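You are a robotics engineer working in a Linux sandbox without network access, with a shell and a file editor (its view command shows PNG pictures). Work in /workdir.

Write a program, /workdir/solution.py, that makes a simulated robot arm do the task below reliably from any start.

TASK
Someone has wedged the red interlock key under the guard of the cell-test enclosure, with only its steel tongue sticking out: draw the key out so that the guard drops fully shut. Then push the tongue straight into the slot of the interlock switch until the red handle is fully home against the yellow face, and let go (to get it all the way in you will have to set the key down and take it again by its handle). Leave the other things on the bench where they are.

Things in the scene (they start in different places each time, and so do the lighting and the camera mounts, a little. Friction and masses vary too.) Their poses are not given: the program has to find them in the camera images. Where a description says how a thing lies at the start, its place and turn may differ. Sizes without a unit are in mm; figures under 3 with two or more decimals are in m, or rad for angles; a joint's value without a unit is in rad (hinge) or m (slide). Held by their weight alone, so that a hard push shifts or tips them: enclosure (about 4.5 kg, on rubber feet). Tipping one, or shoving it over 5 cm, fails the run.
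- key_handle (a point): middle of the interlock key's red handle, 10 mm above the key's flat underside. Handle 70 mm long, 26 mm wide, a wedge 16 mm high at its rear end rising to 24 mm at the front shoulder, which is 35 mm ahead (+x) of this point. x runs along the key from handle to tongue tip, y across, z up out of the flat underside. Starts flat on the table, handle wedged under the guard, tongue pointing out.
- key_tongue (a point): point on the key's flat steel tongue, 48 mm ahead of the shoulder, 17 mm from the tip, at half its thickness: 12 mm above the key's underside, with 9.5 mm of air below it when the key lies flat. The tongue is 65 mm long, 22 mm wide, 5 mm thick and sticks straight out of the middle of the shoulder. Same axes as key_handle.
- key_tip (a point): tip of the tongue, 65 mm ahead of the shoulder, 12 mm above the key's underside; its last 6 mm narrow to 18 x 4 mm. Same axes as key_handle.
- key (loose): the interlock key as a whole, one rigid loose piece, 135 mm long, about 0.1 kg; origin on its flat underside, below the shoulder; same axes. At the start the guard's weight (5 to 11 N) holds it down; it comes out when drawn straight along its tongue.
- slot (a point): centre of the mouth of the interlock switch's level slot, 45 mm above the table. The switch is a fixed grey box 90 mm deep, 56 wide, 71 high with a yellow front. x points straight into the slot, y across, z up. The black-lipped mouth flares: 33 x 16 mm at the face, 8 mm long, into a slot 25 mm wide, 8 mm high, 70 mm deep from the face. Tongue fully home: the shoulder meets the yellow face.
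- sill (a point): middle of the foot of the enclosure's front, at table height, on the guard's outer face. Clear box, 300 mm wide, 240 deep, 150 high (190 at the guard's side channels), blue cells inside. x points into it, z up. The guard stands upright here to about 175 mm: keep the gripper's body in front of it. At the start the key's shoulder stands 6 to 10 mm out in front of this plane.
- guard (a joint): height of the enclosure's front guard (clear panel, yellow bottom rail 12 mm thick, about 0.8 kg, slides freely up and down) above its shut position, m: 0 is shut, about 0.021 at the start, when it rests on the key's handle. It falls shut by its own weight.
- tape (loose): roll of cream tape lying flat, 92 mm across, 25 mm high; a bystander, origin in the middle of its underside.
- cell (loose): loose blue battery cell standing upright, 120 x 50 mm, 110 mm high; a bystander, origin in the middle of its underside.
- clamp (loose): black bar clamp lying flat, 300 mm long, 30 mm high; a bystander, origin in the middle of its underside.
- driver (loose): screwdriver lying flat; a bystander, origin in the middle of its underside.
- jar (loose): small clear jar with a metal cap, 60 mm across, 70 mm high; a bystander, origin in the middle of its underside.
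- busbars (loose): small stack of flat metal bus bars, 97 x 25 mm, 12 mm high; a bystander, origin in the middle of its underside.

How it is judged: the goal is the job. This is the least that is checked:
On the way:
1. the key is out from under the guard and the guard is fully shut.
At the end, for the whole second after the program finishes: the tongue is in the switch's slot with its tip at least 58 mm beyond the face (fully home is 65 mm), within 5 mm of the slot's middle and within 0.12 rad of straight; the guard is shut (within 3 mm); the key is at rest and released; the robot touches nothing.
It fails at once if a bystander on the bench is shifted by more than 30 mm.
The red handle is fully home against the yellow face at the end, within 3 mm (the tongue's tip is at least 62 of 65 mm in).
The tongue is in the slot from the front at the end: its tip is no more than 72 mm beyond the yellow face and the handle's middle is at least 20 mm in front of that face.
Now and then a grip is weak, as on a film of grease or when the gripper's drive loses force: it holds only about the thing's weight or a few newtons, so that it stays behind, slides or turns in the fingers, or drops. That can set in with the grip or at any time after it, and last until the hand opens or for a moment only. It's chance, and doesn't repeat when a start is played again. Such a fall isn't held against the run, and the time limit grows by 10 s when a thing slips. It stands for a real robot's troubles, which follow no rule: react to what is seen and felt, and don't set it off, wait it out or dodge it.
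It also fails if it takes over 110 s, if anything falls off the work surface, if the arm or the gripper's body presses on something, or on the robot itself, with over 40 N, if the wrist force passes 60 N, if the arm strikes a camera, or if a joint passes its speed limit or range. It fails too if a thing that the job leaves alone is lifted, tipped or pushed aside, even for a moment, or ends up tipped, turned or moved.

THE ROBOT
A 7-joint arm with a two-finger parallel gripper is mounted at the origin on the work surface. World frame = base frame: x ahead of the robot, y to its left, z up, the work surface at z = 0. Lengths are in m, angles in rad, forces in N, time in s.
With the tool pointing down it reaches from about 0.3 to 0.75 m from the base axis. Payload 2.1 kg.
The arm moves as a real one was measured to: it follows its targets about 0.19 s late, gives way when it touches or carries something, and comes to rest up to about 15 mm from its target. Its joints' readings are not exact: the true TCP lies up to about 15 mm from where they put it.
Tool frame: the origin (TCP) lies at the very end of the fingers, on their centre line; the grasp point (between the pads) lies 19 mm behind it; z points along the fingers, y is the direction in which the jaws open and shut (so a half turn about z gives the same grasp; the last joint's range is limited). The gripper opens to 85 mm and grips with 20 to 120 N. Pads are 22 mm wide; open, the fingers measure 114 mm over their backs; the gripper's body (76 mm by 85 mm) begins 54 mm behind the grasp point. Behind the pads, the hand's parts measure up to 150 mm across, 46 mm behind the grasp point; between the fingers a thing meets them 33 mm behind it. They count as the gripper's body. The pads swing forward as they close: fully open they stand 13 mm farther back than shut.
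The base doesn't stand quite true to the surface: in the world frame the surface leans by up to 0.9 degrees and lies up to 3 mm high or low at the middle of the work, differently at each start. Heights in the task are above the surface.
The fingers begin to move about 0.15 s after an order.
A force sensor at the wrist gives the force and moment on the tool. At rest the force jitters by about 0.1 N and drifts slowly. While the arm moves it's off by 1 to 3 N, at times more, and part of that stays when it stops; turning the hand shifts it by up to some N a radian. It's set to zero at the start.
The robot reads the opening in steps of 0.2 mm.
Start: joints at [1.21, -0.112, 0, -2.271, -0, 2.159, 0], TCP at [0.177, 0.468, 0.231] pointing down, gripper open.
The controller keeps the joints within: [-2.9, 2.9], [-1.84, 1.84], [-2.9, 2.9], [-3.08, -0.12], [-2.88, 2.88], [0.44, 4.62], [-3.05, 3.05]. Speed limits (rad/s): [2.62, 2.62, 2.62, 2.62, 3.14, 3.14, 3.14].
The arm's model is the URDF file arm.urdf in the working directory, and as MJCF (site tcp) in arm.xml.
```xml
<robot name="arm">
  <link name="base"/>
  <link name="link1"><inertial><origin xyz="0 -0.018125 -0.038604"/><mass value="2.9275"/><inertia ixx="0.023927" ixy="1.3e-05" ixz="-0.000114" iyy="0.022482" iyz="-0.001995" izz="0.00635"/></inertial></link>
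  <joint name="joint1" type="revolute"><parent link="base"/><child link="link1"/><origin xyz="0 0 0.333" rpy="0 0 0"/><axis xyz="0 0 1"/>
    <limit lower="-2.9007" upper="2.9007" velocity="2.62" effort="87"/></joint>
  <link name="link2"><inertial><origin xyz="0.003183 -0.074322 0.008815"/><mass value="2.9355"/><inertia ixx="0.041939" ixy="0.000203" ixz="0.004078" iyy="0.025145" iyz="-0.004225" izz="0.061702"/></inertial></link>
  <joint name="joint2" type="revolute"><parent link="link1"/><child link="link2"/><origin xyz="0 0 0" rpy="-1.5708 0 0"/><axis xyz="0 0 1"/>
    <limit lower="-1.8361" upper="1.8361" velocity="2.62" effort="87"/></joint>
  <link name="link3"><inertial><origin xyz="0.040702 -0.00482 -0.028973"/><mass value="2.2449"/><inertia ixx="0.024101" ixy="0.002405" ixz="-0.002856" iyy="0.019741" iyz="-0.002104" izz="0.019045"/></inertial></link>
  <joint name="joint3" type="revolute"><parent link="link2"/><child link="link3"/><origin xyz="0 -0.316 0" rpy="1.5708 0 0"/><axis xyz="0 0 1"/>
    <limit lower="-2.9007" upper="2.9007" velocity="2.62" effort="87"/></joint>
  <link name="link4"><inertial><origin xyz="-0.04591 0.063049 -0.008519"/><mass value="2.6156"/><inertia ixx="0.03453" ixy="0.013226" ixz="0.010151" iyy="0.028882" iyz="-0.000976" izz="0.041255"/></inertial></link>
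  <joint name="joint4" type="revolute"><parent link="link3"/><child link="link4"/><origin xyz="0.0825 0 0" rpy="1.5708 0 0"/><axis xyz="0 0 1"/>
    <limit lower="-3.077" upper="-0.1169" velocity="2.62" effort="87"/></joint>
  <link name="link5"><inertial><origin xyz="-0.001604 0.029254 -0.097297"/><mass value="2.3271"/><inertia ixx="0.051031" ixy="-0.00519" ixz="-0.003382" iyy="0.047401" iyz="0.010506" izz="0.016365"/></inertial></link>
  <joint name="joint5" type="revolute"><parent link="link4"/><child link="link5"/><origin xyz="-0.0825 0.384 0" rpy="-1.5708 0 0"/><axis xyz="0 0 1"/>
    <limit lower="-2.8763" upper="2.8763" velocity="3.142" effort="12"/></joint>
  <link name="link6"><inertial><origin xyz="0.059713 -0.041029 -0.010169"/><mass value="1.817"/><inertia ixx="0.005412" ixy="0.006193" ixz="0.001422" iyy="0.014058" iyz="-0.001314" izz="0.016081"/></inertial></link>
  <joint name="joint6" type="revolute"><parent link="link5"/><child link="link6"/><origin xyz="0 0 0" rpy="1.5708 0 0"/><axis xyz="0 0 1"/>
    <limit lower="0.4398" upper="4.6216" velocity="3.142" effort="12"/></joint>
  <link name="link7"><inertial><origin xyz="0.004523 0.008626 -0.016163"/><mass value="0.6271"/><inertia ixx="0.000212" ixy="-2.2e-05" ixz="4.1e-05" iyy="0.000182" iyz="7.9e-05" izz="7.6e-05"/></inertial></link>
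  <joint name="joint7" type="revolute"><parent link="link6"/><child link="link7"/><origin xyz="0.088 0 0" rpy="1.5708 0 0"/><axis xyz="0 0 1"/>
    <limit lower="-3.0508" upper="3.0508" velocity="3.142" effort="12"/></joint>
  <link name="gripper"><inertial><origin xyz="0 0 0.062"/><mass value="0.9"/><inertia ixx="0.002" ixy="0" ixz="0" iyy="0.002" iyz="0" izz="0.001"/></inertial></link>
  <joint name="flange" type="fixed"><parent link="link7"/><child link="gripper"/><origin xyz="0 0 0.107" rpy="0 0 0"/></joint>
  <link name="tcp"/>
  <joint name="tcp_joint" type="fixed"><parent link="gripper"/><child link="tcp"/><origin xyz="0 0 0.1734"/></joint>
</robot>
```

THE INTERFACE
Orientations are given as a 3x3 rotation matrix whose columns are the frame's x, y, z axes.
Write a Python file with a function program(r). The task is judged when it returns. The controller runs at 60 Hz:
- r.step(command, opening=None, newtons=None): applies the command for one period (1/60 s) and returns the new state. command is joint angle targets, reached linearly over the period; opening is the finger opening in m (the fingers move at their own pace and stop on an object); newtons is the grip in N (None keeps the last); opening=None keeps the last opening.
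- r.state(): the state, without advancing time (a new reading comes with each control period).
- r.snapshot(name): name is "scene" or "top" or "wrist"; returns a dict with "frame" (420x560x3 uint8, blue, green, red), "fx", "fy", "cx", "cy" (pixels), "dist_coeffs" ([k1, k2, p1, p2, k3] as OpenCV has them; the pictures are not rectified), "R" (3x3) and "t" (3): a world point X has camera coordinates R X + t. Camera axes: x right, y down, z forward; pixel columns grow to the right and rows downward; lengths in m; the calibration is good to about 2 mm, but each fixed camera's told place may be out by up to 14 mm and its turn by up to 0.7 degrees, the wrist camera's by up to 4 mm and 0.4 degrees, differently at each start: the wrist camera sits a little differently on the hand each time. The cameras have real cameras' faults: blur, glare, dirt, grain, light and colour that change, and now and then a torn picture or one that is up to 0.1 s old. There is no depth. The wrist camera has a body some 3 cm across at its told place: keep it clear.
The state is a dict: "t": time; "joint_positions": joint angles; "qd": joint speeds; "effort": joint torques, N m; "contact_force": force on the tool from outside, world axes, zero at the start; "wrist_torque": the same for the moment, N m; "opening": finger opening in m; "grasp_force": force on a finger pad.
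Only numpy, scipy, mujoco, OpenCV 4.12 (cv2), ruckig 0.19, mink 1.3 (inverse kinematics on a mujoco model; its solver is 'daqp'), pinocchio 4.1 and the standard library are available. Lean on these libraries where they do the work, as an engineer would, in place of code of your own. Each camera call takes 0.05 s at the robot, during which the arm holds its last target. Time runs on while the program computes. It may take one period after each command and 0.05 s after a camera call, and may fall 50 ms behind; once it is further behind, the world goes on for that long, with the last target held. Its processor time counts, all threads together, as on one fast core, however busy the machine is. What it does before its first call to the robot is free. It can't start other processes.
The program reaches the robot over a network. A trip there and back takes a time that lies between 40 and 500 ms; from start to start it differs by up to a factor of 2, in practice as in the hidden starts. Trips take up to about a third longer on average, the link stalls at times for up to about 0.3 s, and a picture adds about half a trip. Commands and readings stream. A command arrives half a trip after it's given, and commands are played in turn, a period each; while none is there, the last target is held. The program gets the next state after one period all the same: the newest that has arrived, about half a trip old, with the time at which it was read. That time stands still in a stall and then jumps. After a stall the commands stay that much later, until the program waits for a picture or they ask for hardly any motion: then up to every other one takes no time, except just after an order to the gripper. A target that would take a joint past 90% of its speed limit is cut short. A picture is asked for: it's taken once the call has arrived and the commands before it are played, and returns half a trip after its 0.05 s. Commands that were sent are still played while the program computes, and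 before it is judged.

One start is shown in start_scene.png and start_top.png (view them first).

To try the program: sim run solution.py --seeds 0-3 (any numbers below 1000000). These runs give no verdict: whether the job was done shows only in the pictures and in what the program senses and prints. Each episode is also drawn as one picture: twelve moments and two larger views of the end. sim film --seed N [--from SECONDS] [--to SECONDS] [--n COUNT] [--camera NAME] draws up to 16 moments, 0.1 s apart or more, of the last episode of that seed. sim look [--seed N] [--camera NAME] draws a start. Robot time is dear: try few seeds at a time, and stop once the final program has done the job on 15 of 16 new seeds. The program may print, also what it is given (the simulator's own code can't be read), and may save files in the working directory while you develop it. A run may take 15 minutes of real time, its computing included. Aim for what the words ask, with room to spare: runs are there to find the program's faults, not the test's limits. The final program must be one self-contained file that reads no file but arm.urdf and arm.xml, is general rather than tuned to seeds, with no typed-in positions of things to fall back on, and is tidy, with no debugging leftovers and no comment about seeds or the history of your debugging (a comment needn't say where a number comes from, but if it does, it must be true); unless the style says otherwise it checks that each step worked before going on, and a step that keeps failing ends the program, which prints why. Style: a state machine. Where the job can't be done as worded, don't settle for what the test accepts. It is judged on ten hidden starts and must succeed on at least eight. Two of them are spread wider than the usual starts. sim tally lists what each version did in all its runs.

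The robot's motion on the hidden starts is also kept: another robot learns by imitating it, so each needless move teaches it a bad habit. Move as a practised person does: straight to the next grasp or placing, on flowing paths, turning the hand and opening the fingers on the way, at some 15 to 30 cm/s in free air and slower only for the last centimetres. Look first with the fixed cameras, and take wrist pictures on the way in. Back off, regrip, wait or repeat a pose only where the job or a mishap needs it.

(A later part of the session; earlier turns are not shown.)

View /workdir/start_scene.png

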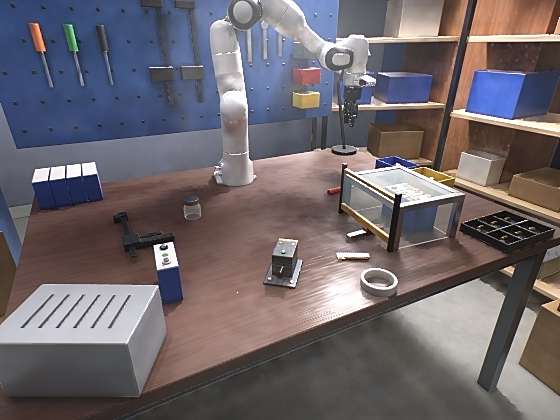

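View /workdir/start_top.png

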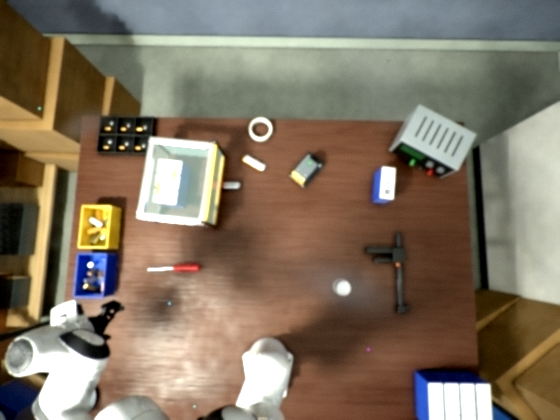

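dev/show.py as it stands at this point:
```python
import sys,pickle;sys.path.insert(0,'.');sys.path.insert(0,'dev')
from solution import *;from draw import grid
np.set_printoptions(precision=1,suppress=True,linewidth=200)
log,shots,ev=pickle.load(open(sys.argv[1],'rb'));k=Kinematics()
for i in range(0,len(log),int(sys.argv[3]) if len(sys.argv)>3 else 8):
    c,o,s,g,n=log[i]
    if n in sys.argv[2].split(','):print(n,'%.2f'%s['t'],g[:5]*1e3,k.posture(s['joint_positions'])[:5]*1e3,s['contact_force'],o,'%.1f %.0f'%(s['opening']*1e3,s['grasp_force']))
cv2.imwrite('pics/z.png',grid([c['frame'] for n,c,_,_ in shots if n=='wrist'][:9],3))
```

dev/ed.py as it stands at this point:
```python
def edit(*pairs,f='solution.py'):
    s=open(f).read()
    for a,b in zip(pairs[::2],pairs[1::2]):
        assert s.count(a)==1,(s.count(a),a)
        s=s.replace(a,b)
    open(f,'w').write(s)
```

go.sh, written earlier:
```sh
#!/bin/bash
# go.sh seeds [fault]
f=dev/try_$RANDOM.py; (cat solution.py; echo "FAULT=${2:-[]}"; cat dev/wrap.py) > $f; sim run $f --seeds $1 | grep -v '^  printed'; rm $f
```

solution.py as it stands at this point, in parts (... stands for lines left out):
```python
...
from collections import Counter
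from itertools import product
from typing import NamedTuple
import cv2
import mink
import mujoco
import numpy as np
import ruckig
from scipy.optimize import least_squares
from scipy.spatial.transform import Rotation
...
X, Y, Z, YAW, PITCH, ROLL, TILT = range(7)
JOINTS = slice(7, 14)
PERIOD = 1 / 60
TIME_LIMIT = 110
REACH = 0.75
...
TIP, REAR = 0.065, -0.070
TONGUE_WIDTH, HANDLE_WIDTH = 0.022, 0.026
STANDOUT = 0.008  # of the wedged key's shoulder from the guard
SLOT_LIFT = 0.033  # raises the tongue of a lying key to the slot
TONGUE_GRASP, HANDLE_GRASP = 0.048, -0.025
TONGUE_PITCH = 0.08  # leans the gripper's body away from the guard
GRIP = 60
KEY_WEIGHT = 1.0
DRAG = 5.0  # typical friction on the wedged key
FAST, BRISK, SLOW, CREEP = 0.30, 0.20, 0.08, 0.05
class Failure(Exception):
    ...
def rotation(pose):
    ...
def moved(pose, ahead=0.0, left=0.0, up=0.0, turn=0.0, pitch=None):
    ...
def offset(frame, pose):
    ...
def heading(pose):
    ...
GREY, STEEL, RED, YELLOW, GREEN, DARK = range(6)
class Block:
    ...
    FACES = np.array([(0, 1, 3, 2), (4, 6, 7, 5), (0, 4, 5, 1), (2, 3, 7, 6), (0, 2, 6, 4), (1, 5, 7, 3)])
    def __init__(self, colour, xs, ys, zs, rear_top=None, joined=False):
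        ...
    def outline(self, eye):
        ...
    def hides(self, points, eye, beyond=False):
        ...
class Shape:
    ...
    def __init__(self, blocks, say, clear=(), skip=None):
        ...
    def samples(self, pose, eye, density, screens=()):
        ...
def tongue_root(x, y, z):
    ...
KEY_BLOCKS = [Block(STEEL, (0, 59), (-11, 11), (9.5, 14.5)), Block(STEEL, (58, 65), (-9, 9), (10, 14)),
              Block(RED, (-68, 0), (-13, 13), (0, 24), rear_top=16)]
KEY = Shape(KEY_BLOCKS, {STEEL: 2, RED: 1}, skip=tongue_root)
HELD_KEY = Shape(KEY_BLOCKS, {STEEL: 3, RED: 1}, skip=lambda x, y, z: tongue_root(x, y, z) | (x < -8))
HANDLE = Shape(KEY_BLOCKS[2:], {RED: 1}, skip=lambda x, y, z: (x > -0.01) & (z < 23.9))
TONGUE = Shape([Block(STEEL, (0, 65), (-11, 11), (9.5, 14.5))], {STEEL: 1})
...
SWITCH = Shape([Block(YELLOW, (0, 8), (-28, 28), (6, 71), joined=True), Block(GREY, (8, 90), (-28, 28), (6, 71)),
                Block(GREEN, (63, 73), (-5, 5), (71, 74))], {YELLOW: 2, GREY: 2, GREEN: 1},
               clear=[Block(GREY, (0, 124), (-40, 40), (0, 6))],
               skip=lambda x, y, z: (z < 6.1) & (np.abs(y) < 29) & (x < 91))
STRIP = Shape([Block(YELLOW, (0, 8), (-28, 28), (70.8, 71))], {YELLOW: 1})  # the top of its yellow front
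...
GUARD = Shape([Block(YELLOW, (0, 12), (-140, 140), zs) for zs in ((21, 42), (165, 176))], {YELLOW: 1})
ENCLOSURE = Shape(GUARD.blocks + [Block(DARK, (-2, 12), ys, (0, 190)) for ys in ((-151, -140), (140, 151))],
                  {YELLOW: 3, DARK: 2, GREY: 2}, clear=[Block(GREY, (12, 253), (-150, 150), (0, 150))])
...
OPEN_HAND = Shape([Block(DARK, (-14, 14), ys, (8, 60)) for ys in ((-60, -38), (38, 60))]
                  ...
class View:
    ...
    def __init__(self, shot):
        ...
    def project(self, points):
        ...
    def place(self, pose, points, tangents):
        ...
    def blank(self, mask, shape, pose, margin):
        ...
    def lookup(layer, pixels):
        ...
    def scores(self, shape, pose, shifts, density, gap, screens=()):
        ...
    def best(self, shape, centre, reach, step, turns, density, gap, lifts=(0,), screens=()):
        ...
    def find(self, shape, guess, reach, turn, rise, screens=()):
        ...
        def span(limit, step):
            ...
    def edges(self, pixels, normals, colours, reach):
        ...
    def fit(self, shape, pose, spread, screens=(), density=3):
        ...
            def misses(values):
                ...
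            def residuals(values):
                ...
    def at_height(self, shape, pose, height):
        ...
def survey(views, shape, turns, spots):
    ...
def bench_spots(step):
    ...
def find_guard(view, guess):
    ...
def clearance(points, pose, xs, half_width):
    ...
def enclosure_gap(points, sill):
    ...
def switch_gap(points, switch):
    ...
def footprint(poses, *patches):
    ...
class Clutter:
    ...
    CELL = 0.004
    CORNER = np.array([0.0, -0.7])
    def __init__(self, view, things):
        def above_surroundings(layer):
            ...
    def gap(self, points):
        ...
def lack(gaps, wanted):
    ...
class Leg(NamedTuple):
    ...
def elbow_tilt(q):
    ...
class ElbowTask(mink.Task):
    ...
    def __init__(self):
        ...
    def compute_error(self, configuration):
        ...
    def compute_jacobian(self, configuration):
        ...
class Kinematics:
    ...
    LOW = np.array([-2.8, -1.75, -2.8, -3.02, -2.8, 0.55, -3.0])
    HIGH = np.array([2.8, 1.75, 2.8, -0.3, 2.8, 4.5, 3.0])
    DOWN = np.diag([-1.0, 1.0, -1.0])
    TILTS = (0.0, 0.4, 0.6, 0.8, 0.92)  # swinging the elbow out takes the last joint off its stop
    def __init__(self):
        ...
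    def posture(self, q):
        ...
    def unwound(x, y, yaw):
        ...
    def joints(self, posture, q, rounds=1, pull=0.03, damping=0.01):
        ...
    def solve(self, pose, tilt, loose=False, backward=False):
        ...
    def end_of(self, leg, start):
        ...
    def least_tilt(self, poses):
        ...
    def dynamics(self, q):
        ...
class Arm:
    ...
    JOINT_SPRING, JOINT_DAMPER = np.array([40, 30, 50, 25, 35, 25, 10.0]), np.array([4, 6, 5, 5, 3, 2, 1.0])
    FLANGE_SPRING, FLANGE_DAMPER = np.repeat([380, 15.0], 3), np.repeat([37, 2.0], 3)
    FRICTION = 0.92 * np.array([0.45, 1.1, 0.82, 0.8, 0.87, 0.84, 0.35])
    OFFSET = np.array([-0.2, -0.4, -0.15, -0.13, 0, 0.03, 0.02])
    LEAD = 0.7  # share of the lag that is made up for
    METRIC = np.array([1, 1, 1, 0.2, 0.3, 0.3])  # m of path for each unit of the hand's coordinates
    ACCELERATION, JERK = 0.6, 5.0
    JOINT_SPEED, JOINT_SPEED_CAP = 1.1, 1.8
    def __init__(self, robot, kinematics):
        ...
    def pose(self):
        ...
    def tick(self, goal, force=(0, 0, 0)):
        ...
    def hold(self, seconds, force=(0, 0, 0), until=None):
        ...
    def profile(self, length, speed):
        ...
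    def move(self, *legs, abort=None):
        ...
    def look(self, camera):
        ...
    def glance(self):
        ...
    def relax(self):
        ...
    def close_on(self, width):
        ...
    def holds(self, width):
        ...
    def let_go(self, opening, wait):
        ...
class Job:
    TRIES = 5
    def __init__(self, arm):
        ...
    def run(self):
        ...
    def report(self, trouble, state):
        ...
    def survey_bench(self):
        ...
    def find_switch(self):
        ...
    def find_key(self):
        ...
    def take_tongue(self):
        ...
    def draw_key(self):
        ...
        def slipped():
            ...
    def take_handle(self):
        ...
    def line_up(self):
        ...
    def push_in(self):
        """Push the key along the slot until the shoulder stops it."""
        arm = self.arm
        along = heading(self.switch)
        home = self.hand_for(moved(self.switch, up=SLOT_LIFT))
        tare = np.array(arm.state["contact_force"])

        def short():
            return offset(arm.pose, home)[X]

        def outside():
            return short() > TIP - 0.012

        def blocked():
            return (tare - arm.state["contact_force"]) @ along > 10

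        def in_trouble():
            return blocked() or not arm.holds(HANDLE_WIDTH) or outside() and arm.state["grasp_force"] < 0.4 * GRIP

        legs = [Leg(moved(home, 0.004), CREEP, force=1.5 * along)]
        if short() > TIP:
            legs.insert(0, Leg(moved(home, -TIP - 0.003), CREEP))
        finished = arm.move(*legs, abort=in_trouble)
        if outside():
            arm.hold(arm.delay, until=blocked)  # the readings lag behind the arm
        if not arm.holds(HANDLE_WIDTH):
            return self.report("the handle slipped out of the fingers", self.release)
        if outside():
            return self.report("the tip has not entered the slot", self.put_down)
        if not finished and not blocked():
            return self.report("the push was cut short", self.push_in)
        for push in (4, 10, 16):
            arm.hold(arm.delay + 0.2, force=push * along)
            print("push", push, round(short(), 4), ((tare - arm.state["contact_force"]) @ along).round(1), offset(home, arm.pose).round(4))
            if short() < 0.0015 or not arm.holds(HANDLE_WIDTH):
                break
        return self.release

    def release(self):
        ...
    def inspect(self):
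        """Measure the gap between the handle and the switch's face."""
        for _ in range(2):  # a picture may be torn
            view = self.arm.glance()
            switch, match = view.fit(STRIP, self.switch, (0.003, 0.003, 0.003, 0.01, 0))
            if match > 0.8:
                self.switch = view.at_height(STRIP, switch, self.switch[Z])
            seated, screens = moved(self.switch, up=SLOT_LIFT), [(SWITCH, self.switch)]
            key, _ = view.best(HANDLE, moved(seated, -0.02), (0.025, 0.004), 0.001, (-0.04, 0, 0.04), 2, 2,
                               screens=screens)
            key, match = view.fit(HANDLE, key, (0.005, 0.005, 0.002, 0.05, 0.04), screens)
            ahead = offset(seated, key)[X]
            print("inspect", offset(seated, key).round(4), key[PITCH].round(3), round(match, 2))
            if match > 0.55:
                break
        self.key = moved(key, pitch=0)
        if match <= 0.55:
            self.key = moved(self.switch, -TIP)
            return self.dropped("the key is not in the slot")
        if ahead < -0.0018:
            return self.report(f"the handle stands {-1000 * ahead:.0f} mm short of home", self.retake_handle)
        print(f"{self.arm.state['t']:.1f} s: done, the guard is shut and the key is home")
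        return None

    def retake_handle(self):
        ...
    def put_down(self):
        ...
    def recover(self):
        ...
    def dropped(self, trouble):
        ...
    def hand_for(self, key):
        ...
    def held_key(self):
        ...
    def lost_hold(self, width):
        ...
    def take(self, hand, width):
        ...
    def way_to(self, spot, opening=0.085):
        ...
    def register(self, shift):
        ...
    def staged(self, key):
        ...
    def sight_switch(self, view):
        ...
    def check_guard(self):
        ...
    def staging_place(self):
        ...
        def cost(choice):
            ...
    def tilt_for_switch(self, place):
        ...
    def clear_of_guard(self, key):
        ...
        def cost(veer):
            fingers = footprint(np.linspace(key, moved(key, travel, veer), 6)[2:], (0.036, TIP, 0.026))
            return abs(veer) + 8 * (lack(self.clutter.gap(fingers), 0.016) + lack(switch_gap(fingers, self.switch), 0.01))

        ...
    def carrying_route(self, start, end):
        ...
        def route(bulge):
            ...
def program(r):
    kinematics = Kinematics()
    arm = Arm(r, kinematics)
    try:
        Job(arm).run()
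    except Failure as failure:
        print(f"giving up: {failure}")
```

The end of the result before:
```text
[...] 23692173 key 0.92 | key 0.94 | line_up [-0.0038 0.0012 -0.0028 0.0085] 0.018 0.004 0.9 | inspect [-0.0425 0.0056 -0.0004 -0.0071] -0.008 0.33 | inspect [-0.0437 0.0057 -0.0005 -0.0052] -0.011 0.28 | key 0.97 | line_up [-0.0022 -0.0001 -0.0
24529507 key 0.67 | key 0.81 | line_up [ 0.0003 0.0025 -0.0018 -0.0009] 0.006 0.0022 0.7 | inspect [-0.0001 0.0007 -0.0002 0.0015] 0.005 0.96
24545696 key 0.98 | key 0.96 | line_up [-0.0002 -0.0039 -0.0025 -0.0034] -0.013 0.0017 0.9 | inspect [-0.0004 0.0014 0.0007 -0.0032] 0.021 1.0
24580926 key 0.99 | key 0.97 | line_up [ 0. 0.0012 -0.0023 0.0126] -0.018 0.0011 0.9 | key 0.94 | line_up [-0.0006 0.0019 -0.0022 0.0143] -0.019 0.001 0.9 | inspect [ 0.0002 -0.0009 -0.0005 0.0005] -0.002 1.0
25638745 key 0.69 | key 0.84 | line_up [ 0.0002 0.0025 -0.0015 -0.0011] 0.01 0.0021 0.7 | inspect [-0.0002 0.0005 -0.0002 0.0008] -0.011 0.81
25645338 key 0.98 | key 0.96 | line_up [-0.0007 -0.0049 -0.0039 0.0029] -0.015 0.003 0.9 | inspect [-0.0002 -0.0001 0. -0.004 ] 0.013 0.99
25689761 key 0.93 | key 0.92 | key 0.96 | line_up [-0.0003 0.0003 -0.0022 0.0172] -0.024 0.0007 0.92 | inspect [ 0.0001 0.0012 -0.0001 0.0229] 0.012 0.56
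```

```bash
cd /workdir && python dev/show.py data/run_25689761.pkl take_tongue,draw_key,recover,find_key 2 | awk '$2>6.8 && $2<8.6' | cut -c1-170
```

```text
take_tongue 6.83 [  482.    221.4    20.9 -1678.2    79.9] [  482.8   220.2    21.8 -1679.2    81.3] [-1.9  0.3  0.5] 0.0 44.0 0
take_tongue 6.87 [  482.    221.4    20.9 -1678.2    79.9] [  482.9   220.3    21.9 -1679.1    81.5] [-1.8  0.4  0.6] 0.0 44.0 0
take_tongue 6.91 [  482.    221.4    20.9 -1678.2    79.9] [  483.    220.4    22.  -1679.1    81.6] [-1.9  0.5  0.5] 0.0 41.6 0
take_tongue 6.94 [  482.    221.4    20.9 -1678.2    79.9] [  483.1   220.4    22.1 -1679.1    81.8] [-1.7  0.4  0.4] 0.0 36.9 0
take_tongue 6.97 [  482.    221.4    20.9 -1678.2    79.9] [  483.2   220.5    22.1 -1679.1    81.8] [-1.7  0.4  0.4] 0.0 32.0 0
take_tongue 7.02 [  482.    221.4    20.9 -1678.2    79.9] [  483.2   220.5    22.1 -1679.1    81.9] [-1.8  0.4  0.5] 0.0 25.7 0
take_tongue 7.05 [  482.    221.4    20.9 -1678.2    79.9] [  483.2   220.5    22.  -1678.8    81.8] [-3.7 -1.5  3. ] 0.0 20.8 21
draw_key 7.08 [  482.    221.4    20.9 -1678.2    79.9] [  483.1   220.5    22.  -1677.8    81.8] [-3.7 -1.6  2.6] 0.0 19.0 59
draw_key 7.11 [  482.    221.3    20.9 -1678.2    79.9] [  483.1   220.5    22.  -1677.2    81.8] [-3.9 -1.3  2.6] 0.0 18.8 59
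draw_key 7.14 [  482.    220.9    20.9 -1678.2    79.9] [  483.1   220.4    22.  -1676.9    81.8] [-3.5 -1.5  2.9] 0.0 18.8 59
draw_key 7.17 [  481.9   220.1    20.9 -1678.2    80. ] [  483.1   220.5    22.  -1676.6    81.8] [-3.7 -1.4  2.6] 0.0 18.8 59
draw_key 7.20 [  481.8   218.7    20.9 -1678.2    80. ] [  483.1   220.5    22.  -1676.5    81.8] [-3.6 -1.3  2.6] 0.0 18.8 59
draw_key 7.20 [  481.6   216.6    21.  -1678.2    80.1] [  483.1   220.5    22.  -1676.5    81.8] [-3.6 -1.3  2.6] 0.0 18.8 59
draw_key 7.22 [  481.4   214.2    21.  -1678.2    80.1] [  483.1   220.5    22.  -1676.4    81.7] [-3.6 -1.5  2.8] 0.0 18.8 59
draw_key 7.26 [  481.1   211.6    21.  -1678.2    80.2] [  483.1   220.5    22.  -1676.1    81.8] [-4.  -1.5  2.7] 0.0 18.8 59
draw_key 7.29 [  480.9   208.9    21.1 -1678.2    80.3] [  483.1   220.5    22.  -1675.8    81.7] [-4.  -1.2  2.7] 0.0 18.8 59
draw_key 7.36 [  480.7   206.3    21.1 -1678.2    80.4] [  483.    220.5    21.8 -1675.5    81.6] [-2.3 -0.1  0.9] 0.0 21.7 5
draw_key 7.39 [  480.5   203.9    21.2 -1678.2    80.4] [  482.9   220.5    21.7 -1675.4    81.5] [-2.2  0.3  1. ] 0.0 21.9 4
draw_key 7.44 [  480.3   201.9    21.2 -1678.2    80.5] [  482.9   220.6    21.7 -1675.5    81.6] [-2.   0.2  0.6] 0.0 22.1 2
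draw_key 7.47 [  480.1   200.2    21.3 -1678.2    80.5] [  482.9   220.6    21.7 -1675.5    81.6] [-1.8  0.2  0.5] 0.0 22.1 2
draw_key 7.51 [  480.    198.9    21.3 -1678.2    80.6] [  482.9   220.6    21.7 -1675.6    81.6] [-2.   0.3  0.6] 0.0 22.1 2
draw_key 7.54 [  479.9   197.9    21.3 -1678.2    80.6] [  482.9   220.6    21.7 -1675.6    81.6] [-1.8  0.5  0.8] 0.0 22.1 2
draw_key 7.58 [  479.9   197.3    21.3 -1678.3    80.6] [  482.9   220.6    21.7 -1675.6    81.6] [-1.9  0.2  0.7] 0.0 22.1 2
draw_key 7.61 [  479.9   197.     21.3 -1678.3    80.6] [  482.9   220.6    21.7 -1675.6    81.6] [-1.9  0.1  0.7] 0.0 22.1 2
recover 7.63 [  479.9   197.     21.3 -1678.3    80.6] [  482.9   220.6    21.7 -1675.7    81.6] [-1.9  0.1  0.8] 0.044 22.1 2
recover 7.67 [  479.9   197.     21.3 -1678.3    80.6] [  483.    220.5    21.7 -1675.8    81.6] [-2.2  0.9  0.3] 0.044 22.1 2
recover 7.70 [  479.9   197.     21.3 -1678.3    80.6] [  483.    220.     21.6 -1676.2    81.4] [-2.4  1.4  0.9] 0.044 22.1 3
recover 7.72 [  479.9   197.     21.3 -1678.3    80.6] [  482.9   219.7    21.5 -1676.3    81.1] [-2.1  1.7  0.9] 0.044 22.1 3
recover 7.75 [  479.9   197.     21.3 -1678.3    80.6] [  482.7   218.3    21.1 -1676.8    80.5] [-1.9  1.8  0.7] 0.044 22.1 2
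recover 7.78 [  479.9   197.     21.3 -1678.3    80.6] [  482.2   216.1    20.7 -1677.3    79.5] [-1.2  2.   0.1] 0.044 22.1 2
recover 7.82 [  479.9   197.     21.3 -1678.3    80.6] [  481.8   213.2    20.3 -1678.1    78.6] [-1.3  1.5  0.2] 0.044 22.1 1
recover 7.85 [  479.9   197.     21.3 -1678.3    80.6] [  481.4   209.7    20.  -1679.     77.6] [-1.2  0.8  0.6] 0.044 22.1 1
recover 7.88 [  479.9   197.     21.3 -1678.3    80.6] [  480.9   205.9    19.9 -1679.9    76.6] [-1.8  0.7  0.9] 0.044 21.9 1
find_key 7.91 [  479.9   197.     21.3 -1678.3    80.6] [  480.6   203.1    19.8 -1680.5    75.9] [-1.9  1.1  0.8] 0.044 21.7 2
find_key 7.92 [  479.9   197.     21.4 -1678.3    80.6] [  480.4   201.2    19.8 -1680.8    75.4] [-2.   0.9  0.9] 0.044 21.5 2
find_key 7.96 [  479.9   197.     21.8 -1678.3    80.6] [  480.    197.7    19.8 -1681.4    74.7] [-1.6 -0.1  0.5] 0.044 18.1 0
find_key 7.99 [  479.9   197.     22.6 -1678.3    80.6] [  479.7   194.7    19.9 -1682.1    74.2] [-2.6 -0.8  0.4] 0.044 17.0 1
find_key 8.06 [  479.9   197.     24.1 -1678.3    80.6] [  479.3   190.2    20.2 -1682.7    73.8] [-1.4 -0.1  0.1] 0.044 6.9 0
find_key 8.09 [  479.9   197.     26.2 -1678.3    80.6] [  479.2   188.8    20.4 -1682.7    73.9] [-1.6  0.1  0.6] 0.044 1.6 0
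find_key 8.15 [  479.9   197.     29.  -1678.3    80.6] [  479.1   187.2    20.8 -1682.6    74. ] [-1.8 -0.2  0.5] 0.044 0.0 0
find_key 8.18 [  479.9   197.     32.3 -1678.3    80.6] [  479.1   186.9    21.  -1682.5    74.2] [-1.6 -0.2  0.5] 0.044 0.0 0
find_key 8.22 [  479.9   197.     35.9 -1678.3    80.6] [  479.1   186.8    21.1 -1682.5    74.3] [-1.8  0.1  0.6] 0.044 0.0 0
find_key 8.23 [  479.9   197.     39.7 -1678.3    80.6] [  479.1   186.9    21.2 -1682.4    74.4] [-1.7  0.3  0.7] 0.085 0.0 0
find_key 8.27 [  479.9   197.     43.4 -1678.3    80.6] [  479.2   187.1    21.4 -1682.3    74.9] [-1.6  0.2  0.5] 0.085 0.0 0
find_key 8.30 [  479.8   196.9    47.2 -1678.2    80.6] [  479.4   187.4    21.6 -1682.3    75.6] [-1.4 -0.   0.5] 0.085 2.4 0
find_key 8.34 [  479.7   196.7    50.9 -1678.2    80.6] [  479.5   188.2    21.7 -1682.1    76.7] [-1.8 -0.1  1.2] 0.085 8.3 0
find_key 8.38 [  479.6   196.4    54.7 -1678.2    80.5] [  479.6   188.9    21.8 -1681.7    77.6] [-1.6 -0.3  0.4] 0.085 13.4 0
find_key 8.41 [  479.4   195.8    58.3 -1678.1    80.5] [  479.5   189.6    21.9 -1681.2    78.6] [-1.8 -0.   0.7] 0.085 18.3 0
find_key 8.44 [  479.1   195.1    62.  -1677.9    80.5] [  479.4   190.4    22.  -1680.5    79.5] [-2.   0.1  0.7] 0.085 23.3 0
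find_key 8.47 [  478.7   194.3    65.7 -1677.8    80.5] [  479.3   191.2    22.1 -1679.9    80.2] [-1.8  0.   0.8] 0.085 28.2 0
find_key 8.51 [  478.2   193.2    69.7 -1677.6    80.4] [  479.2   191.8    22.1 -1679.3    80.9] [-1.6  0.7  0.5] 0.085 33.3 0
find_key 8.53 [  477.7   192.     74.2 -1677.4    80.4] [  479.1   192.2    22.1 -1678.9    81.3] [-1.6  0.5  0.5] 0.085 36.9 0
find_key 8.57 [  477.1   190.6    79.  -1677.2    80.3] [  479.    192.7    22.2 -1678.4    81.6] [-1.6  0.3  0.3] 0.085 42.0 0
```

```bash
cd /workdir && python - <<'EOF'
import re,sys;sys.path.insert(0,'dev')
from ed import edit
s=open('solution.py').read()
s=re.sub(r'\n *print\("(key|take|guard|sight|line_up|push|inspect)".*','',s)
open('solution.py','w').write(s)
edit('if match > 0.55:','if match > 0.45:','if match <= 0.55:','if match <= 0.45:',
'''    kinematics = Kinematics()
    arm = Arm(r, kinematics)
''','''    arm = Arm(r, Kinematics())
''')
EOF
grep -n 'print(' solution.py; awk 'length>120{print FILENAME": "FNR}' solution.py; python -m pyflakes solution.py 2>&1 | head; sed -n 436,580p solution.py
```

```text
397:def footprint(poses, *patches):
726:        print(f"{self.arm.state['t']:.1f} s: {trouble}")
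869:        if self.clutter.gap(footprint(np.linspace(self.key, ready, 4), (REAR, TIP - 0.01, 0.025))).min() < 0.005:
955:        print(f"{self.arm.state['t']:.1f} s: done, the guard is shut and the key is home")
1065:            body = footprint([key], (REAR, TIP - 0.01, 0.013))
1066:            fingers = footprint([key], (0.036, 0.06, 0.03), (-0.038, -0.012, 0.038))
1067:            knuckles = footprint([key], (-0.045, 0.068, 0.072))
1088:            fingers = footprint(np.linspace(key, moved(key, travel, veer), 6)[2:], (0.036, TIP, 0.026))
1103:            points = footprint([moved(hand, -TONGUE_GRASP) for hand in hands], (REAR, TIP, 0.013), (0.036, 0.06, 0.026))
1122:        print(f"giving up: {failure}")
solution.py: 1089
# ------------------------------------------------------------------ arm

class Leg(NamedTuple):
    """One stretch of a move."""
    pose: np.ndarray
    speed: float
    opening: float | None = None  # ordered as the leg begins
    force: np.ndarray | tuple = (0, 0, 0)  # expected to be needed while it lasts
    loose: bool = False  # the yaw may fall short at the last joint's stop
    tilt: float = 0.0  # the least tilt of the elbow at its end


def elbow_tilt(q):
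    """The sine of the slope of the elbow's hinge: zero with the elbow straight up."""
    return np.sin(q[1]) * np.sin(q[2])


class ElbowTask(mink.Task):
    """Holds the elbow's tilt."""

    def __init__(self):
        super().__init__(cost=np.array([0.5]))
        self.tilt = 0.0

    def compute_error(self, configuration):
        return np.array([elbow_tilt(configuration.q) - self.tilt])

    def compute_jacobian(self, configuration):
        q = configuration.q[1:3]
        return np.r_[0, np.cos(q) * np.sin(q[::-1]), 0, 0, 0, 0][None]


class Kinematics:
    """A posture is the hand's pose, its roll, the elbow's tilt and the seven joint angles that go with them."""

    LOW = np.array([-2.8, -1.75, -2.8, -3.02, -2.8, 0.55, -3.0])
    HIGH = np.array([2.8, 1.75, 2.8, -0.3, 2.8, 4.5, 3.0])
    DOWN = np.diag([-1.0, 1.0, -1.0])
    TILTS = (0.0, 0.4, 0.6, 0.8, 0.92)  # swinging the elbow out takes the last joint off its stop

    def __init__(self):
        self.model = mujoco.MjModel.from_xml_path("arm.xml")
        self.model.jnt_limited[:] = False  # postures are checked against LOW and HIGH instead
        self.data = mujoco.MjData(self.model)
        self.configuration = mink.Configuration(self.model)
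        self.hand = mink.FrameTask("tcp", "site", position_cost=10, orientation_cost=3)
        self.stay = mink.PostureTask(self.model, cost=0)
        self.elbow = ElbowTask()

    def posture(self, q):
        self.data.qpos[:] = q
        mujoco.mj_kinematics(self.model, self.data)
        x, y, z = self.data.site_xpos[0]
        yaw, pitch, roll = Rotation.from_matrix(self.data.site_xmat[0].reshape(3, 3) @ self.DOWN).as_euler("ZYX")
        return np.r_[x, y, z, self.unwound(x, y, yaw), pitch, roll, elbow_tilt(q), q]

    @staticmethod
    def unwound(x, y, yaw):
        """The yaw counted on the turn that the last joint covers."""
        highest = np.arctan2(y, x) + 1.0
        return highest - (highest - yaw) % (2 * np.pi)

    def joints(self, posture, q, rounds=1, pull=0.03, damping=0.01):
        """Joint angles, improved from q, that put the hand and the elbow as in the posture.

        pull weighs staying near the posture's own joints, damping staying near q.
        """
        turn = Rotation.from_euler("ZYX", posture[YAW:ROLL + 1]).as_matrix() @ self.DOWN
        self.hand.set_target(mink.SE3.from_rotation_and_translation(mink.SO3.from_matrix(turn), posture[:3]))
        self.stay.set_target(posture[JOINTS])
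        self.stay.set_cost(pull)
        self.elbow.tilt = posture[TILT]
        self.configuration.update(q)
        for _ in range(rounds):
            step = mink.solve_ik(self.configuration, [self.hand, self.elbow, self.stay], 1.0, "daqp",
                                 damping=damping, limits=[])
            self.configuration.integrate_inplace(step / max(1, np.abs(step).max() / 0.4), 1.0)
            if np.abs(step).max() < 1e-3:
                break
        return self.configuration.q.copy()

    def solve(self, pose, tilt, loose=False, backward=False):
        """The posture for a pose and a tilt of the elbow, or None if the joints don't allow it.

        The shoulder reaches a tilted posture in two ways; backward picks the one with q2 below zero.
        """
        bearing, out = np.arctan2(pose[Y], pose[X]), float(tilt > 0)
        wrist = bearing - self.unwound(pose[X], pose[Y], pose[YAW]) - np.pi
        guess = np.array([bearing - out, 0.3 + tilt / 2, out, -2.3, -1.5 * tilt, 2.5, wrist + tilt])
        q = self.joints(np.r_[pose[:5], 0, tilt, guess], guess, 20, pull=0.001 if out else 0.03, damping=1e-4)
        if out and backward:
            q[:3] = q[0] + np.pi, -q[1], q[2] - np.pi
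        if loose:
            q[-1] = np.clip(q[-1], self.LOW[-1], self.HIGH[-1])
        found = self.posture(q)
        reached = np.linalg.norm(found[:3] - pose[:3]) < 0.002
        return found if reached and (self.LOW <= q).all() and (q <= self.HIGH).all() else None

    def end_of(self, leg, start):
        """The posture at a leg's end. The elbow keeps its tilt unless more is wanted or needed."""
        least = max(leg.tilt, start[TILT] if start[TILT] > 0.08 else 0)
        backward = start[JOINTS][1] < -0.04
        for tilt in [least] + [tilt for tilt in self.TILTS if tilt > least]:
            posture = self.solve(leg.pose, tilt, leg.loose, backward)
            if posture is not None:
                return posture
        raise Failure(f"the hand can't reach the pose {np.round(leg.pose[:5], 3)}")

    def least_tilt(self, poses):
        """The least tilt of the elbow that allows all the poses."""
        return next((tilt for tilt in self.TILTS if all(self.solve(pose, tilt) is not None for pose in poses)),
                    self.TILTS[-1])

    def dynamics(self, q):
        """The inertia and the Jacobians of the flange and of the TCP's position."""
        model, data = self.model, self.data
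        data.qpos[:] = q
        mujoco.mj_forward(model, data)
        inertia, flange, tcp = np.zeros((7, 7)), np.zeros((6, 7)), np.zeros((3, 7))
        for row, unit in zip(inertia, np.eye(7)):
            mujoco.mj_mulM(model, data, row, unit)
        mujoco.mj_jacBody(model, data, flange[:3], flange[3:], model.body("gripper").id)
        mujoco.mj_jacSite(model, data, tcp, None, 0)
        return inertia, flange, tcp


class Arm:
    """Flowing moves of a soft arm: targets are set off by what its springs need to follow the path."""

    # Springs and dampers at the joints and at the flange, and the joints' friction and offsets.
    JOINT_SPRING, JOINT_DAMPER = np.array([40, 30, 50, 25, 35, 25, 10.0]), np.array([4, 6, 5, 5, 3, 2, 1.0])
    FLANGE_SPRING, FLANGE_DAMPER = np.repeat([380, 15.0], 3), np.repeat([37, 2.0], 3)
    FRICTION = 0.92 * np.array([0.45, 1.1, 0.82, 0.8, 0.87, 0.84, 0.35])
    OFFSET = np.array([-0.2, -0.4, -0.15, -0.13, 0, 0.03, 0.02])
    LEAD = 0.7  # share of the lag that is made up for
    METRIC = np.array([1, 1, 1, 0.2, 0.3, 0.3])  # m of path for each unit of the hand's coordinates
    ACCELERATION, JERK = 0.6, 5.0
    JOINT_SPEED, JOINT_SPEED_CAP = 1.1, 1.8

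    def __init__(self, robot, kinematics):
        self.robot, self.kinematics = robot, kinematics
        self.state = robot.state()
        self.q = np.array(self.state["joint_positions"])
        self.goal = kinematics.posture(self.q)
        self.speed, self.acceleration, self.sliding = np.zeros((3, 7))
```

```bash
cd /workdir && python - <<'EOF'
import sys;sys.path.insert(0,'dev')
from ed import edit
edit('''            return abs(veer) + 8 * (lack(self.clutter.gap(fingers), 0.016) + lack(switch_gap(fingers, self.switch), 0.01))
''','''            crowding = lack(self.clutter.gap(fingers), 0.016) + lack(switch_gap(fingers, self.switch), 0.01)
            return abs(veer) + 8 * crowding
''')
EOF
sim run solution.py --seeds 1000-1003
```

```text
seed 1000: ran (38.68 s, 0.57 s of it while the program computed)
  peaks (forces smoothed over 0.04 s; joint_speed as a share of its limit): {'wrist_N': 5.87, 'joint_speed': 0.25}
  printed:
    17.1 s: the handle slipped out of the fingers
    24.3 s: the tip has not entered the slot
    37.1 s: done, the guard is shut and the key is home
seed 1001: ran (22.85 s, 0.39 s of it while the program computed)
  peaks (forces smoothed over 0.04 s; joint_speed as a share of its limit): {'wrist_N': 7.26, 'joint_speed': 0.35}
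  printed:
    21.4 s: done, the guard is shut and the key is home
seed 1002: ran (23.0 s, 0.33 s of it while the program computed)
  peaks (forces smoothed over 0.04 s; joint_speed as a share of its limit): {'wrist_N': 6.78, 'joint_speed': 0.3}
  printed:
    21.5 s: done, the guard is shut and the key is home
seed 1003: ran (22.72 s, 0.37 s of it while the program computed)
  peaks (forces smoothed over 0.04 s; joint_speed as a share of its limit): {'wrist_N': 5.79, 'joint_speed': 0.29}
  printed:
    21.2 s: done, the guard is shut and the key is home
seed 1000 drawn, picture: /workdir/pics/film_39_1000.png
seed 1001 drawn, picture: /workdir/pics/film_39_1001.png
seed 1002 drawn, picture: /workdir/pics/film_39_1002.png
seed 1003 drawn, picture: /workdir/pics/film_39_1003.png
4 run
```

View /workdir/pics/film_39_1000.png

```bash
cd /workdir && sim film --seed 1000 --from 15.5 --to 27 --n 16 --camera wrist
```

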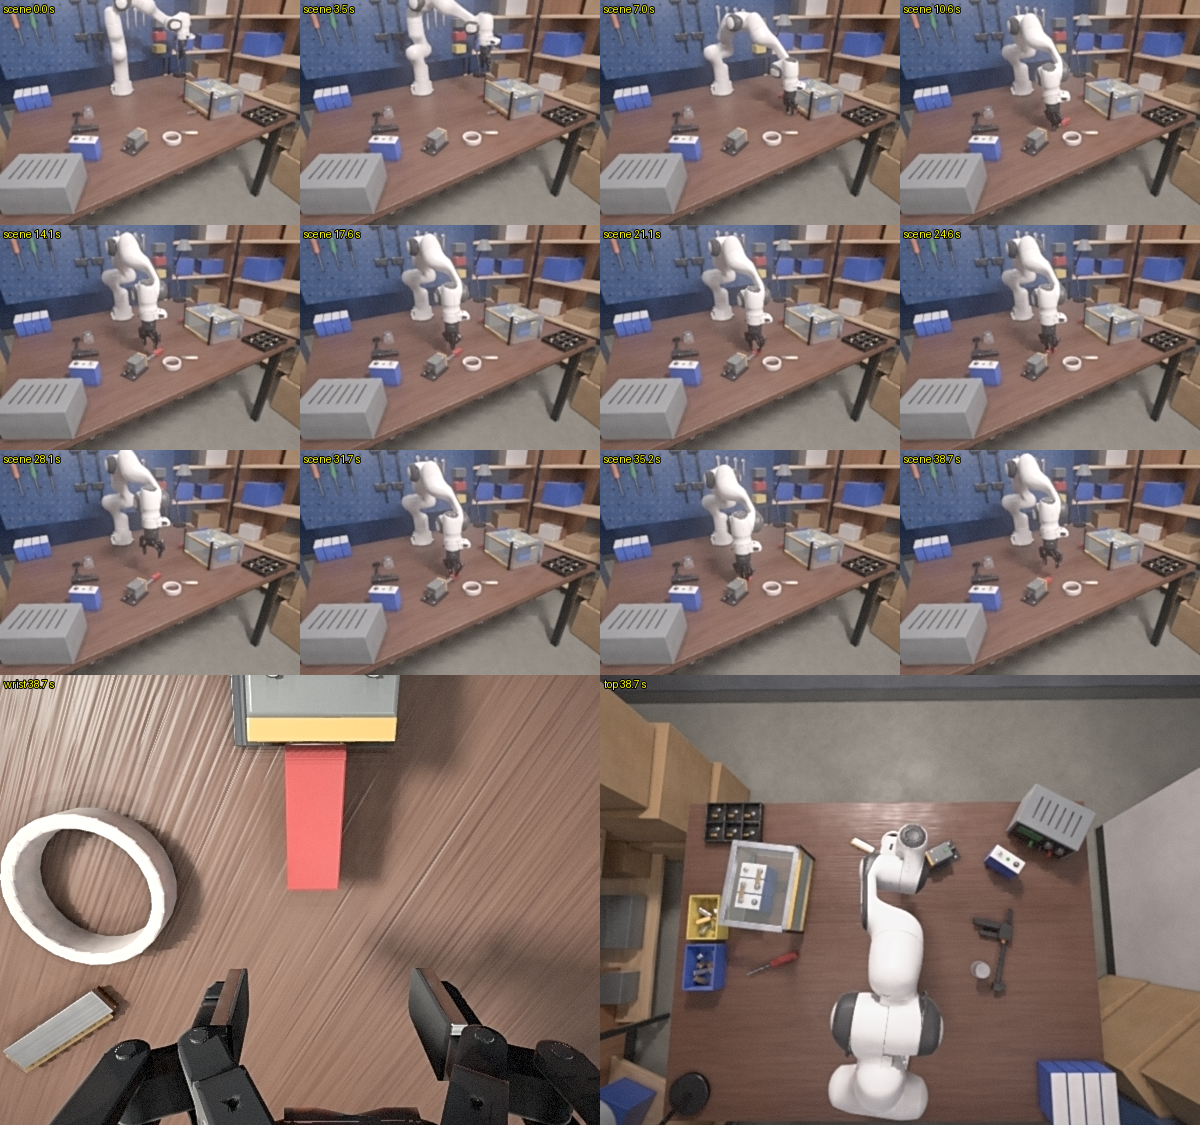

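```text
picture: /workdir/pics/part_0_1000.png
```

View /workdir/pics/part_0_1000.png

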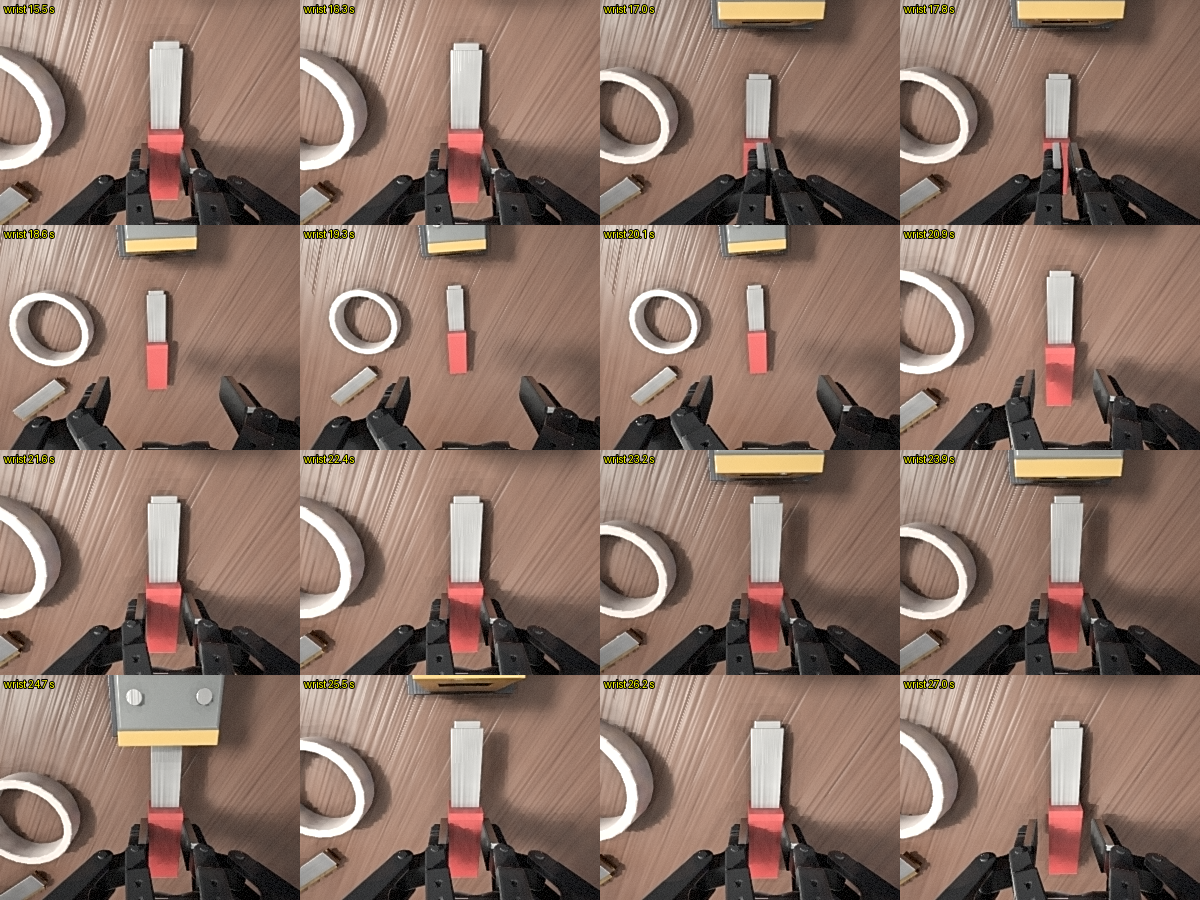

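```bash
cd /workdir && python - <<'EOF'
import sys;sys.path.insert(0,'dev')
from ed import edit
edit('''        def in_trouble():
            return blocked() or not arm.holds(HANDLE_WIDTH) or outside() and arm.state["grasp_force"] < 0.4 * GRIP
''','''        def slack():
            return arm.state["grasp_force"] < 0.4 * GRIP

        def in_trouble():
            return blocked() or not arm.holds(HANDLE_WIDTH) or outside() and slack()
''','''            arm.hold(arm.delay, until=blocked)  # the readings lag behind the arm
''','''            arm.hold(arm.delay + 0.6, until=lambda: blocked() or not outside())  # the readings lag behind
''','''"the tip has not entered the slot", self.put_down)''','''"the tip has not entered the slot", self.put_down if blocked() or slack() else self.line_up)''')
EOF
awk 'length>120{print FILENAME": "FNR}' solution.py; bash dev/go.sh 1000 "[('push_in',0.15,0.08,0.0275)]" | cut -c1-200
```

```text
solution.py: 920
seed 1000: ran (33.97 s, 0.62 s of it while the program computed)
  peaks (forces smoothed over 0.04 s; joint_speed as a share of its limit): {'wrist_N': 5.84, 'joint_speed': 0.25}
    [0.0 survey_bench] [1.3 find_key] [5.4 take_tongue] [7.4 draw_key] [11.6 find_key] [13.5 take_handle] [15.5 line_up] [17.1 push_in] FAULT 18.3 s: the handle slipped out of the fingers
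    [18.3 release] [19.5 inspect] 21.4 s: the key is not in the slot
    [21.4 recover] [21.7 find_key] [23.4 take_handle] [25.8 line_up] [27.4 push_in] [30.0 release] [31.4 inspect] 32.3 s: done, the guard is shut and the key is home
    data/run_25980289.pkl
seed 1000 drawn, picture: /workdir/pics/film_40_1000.png
1 run
```

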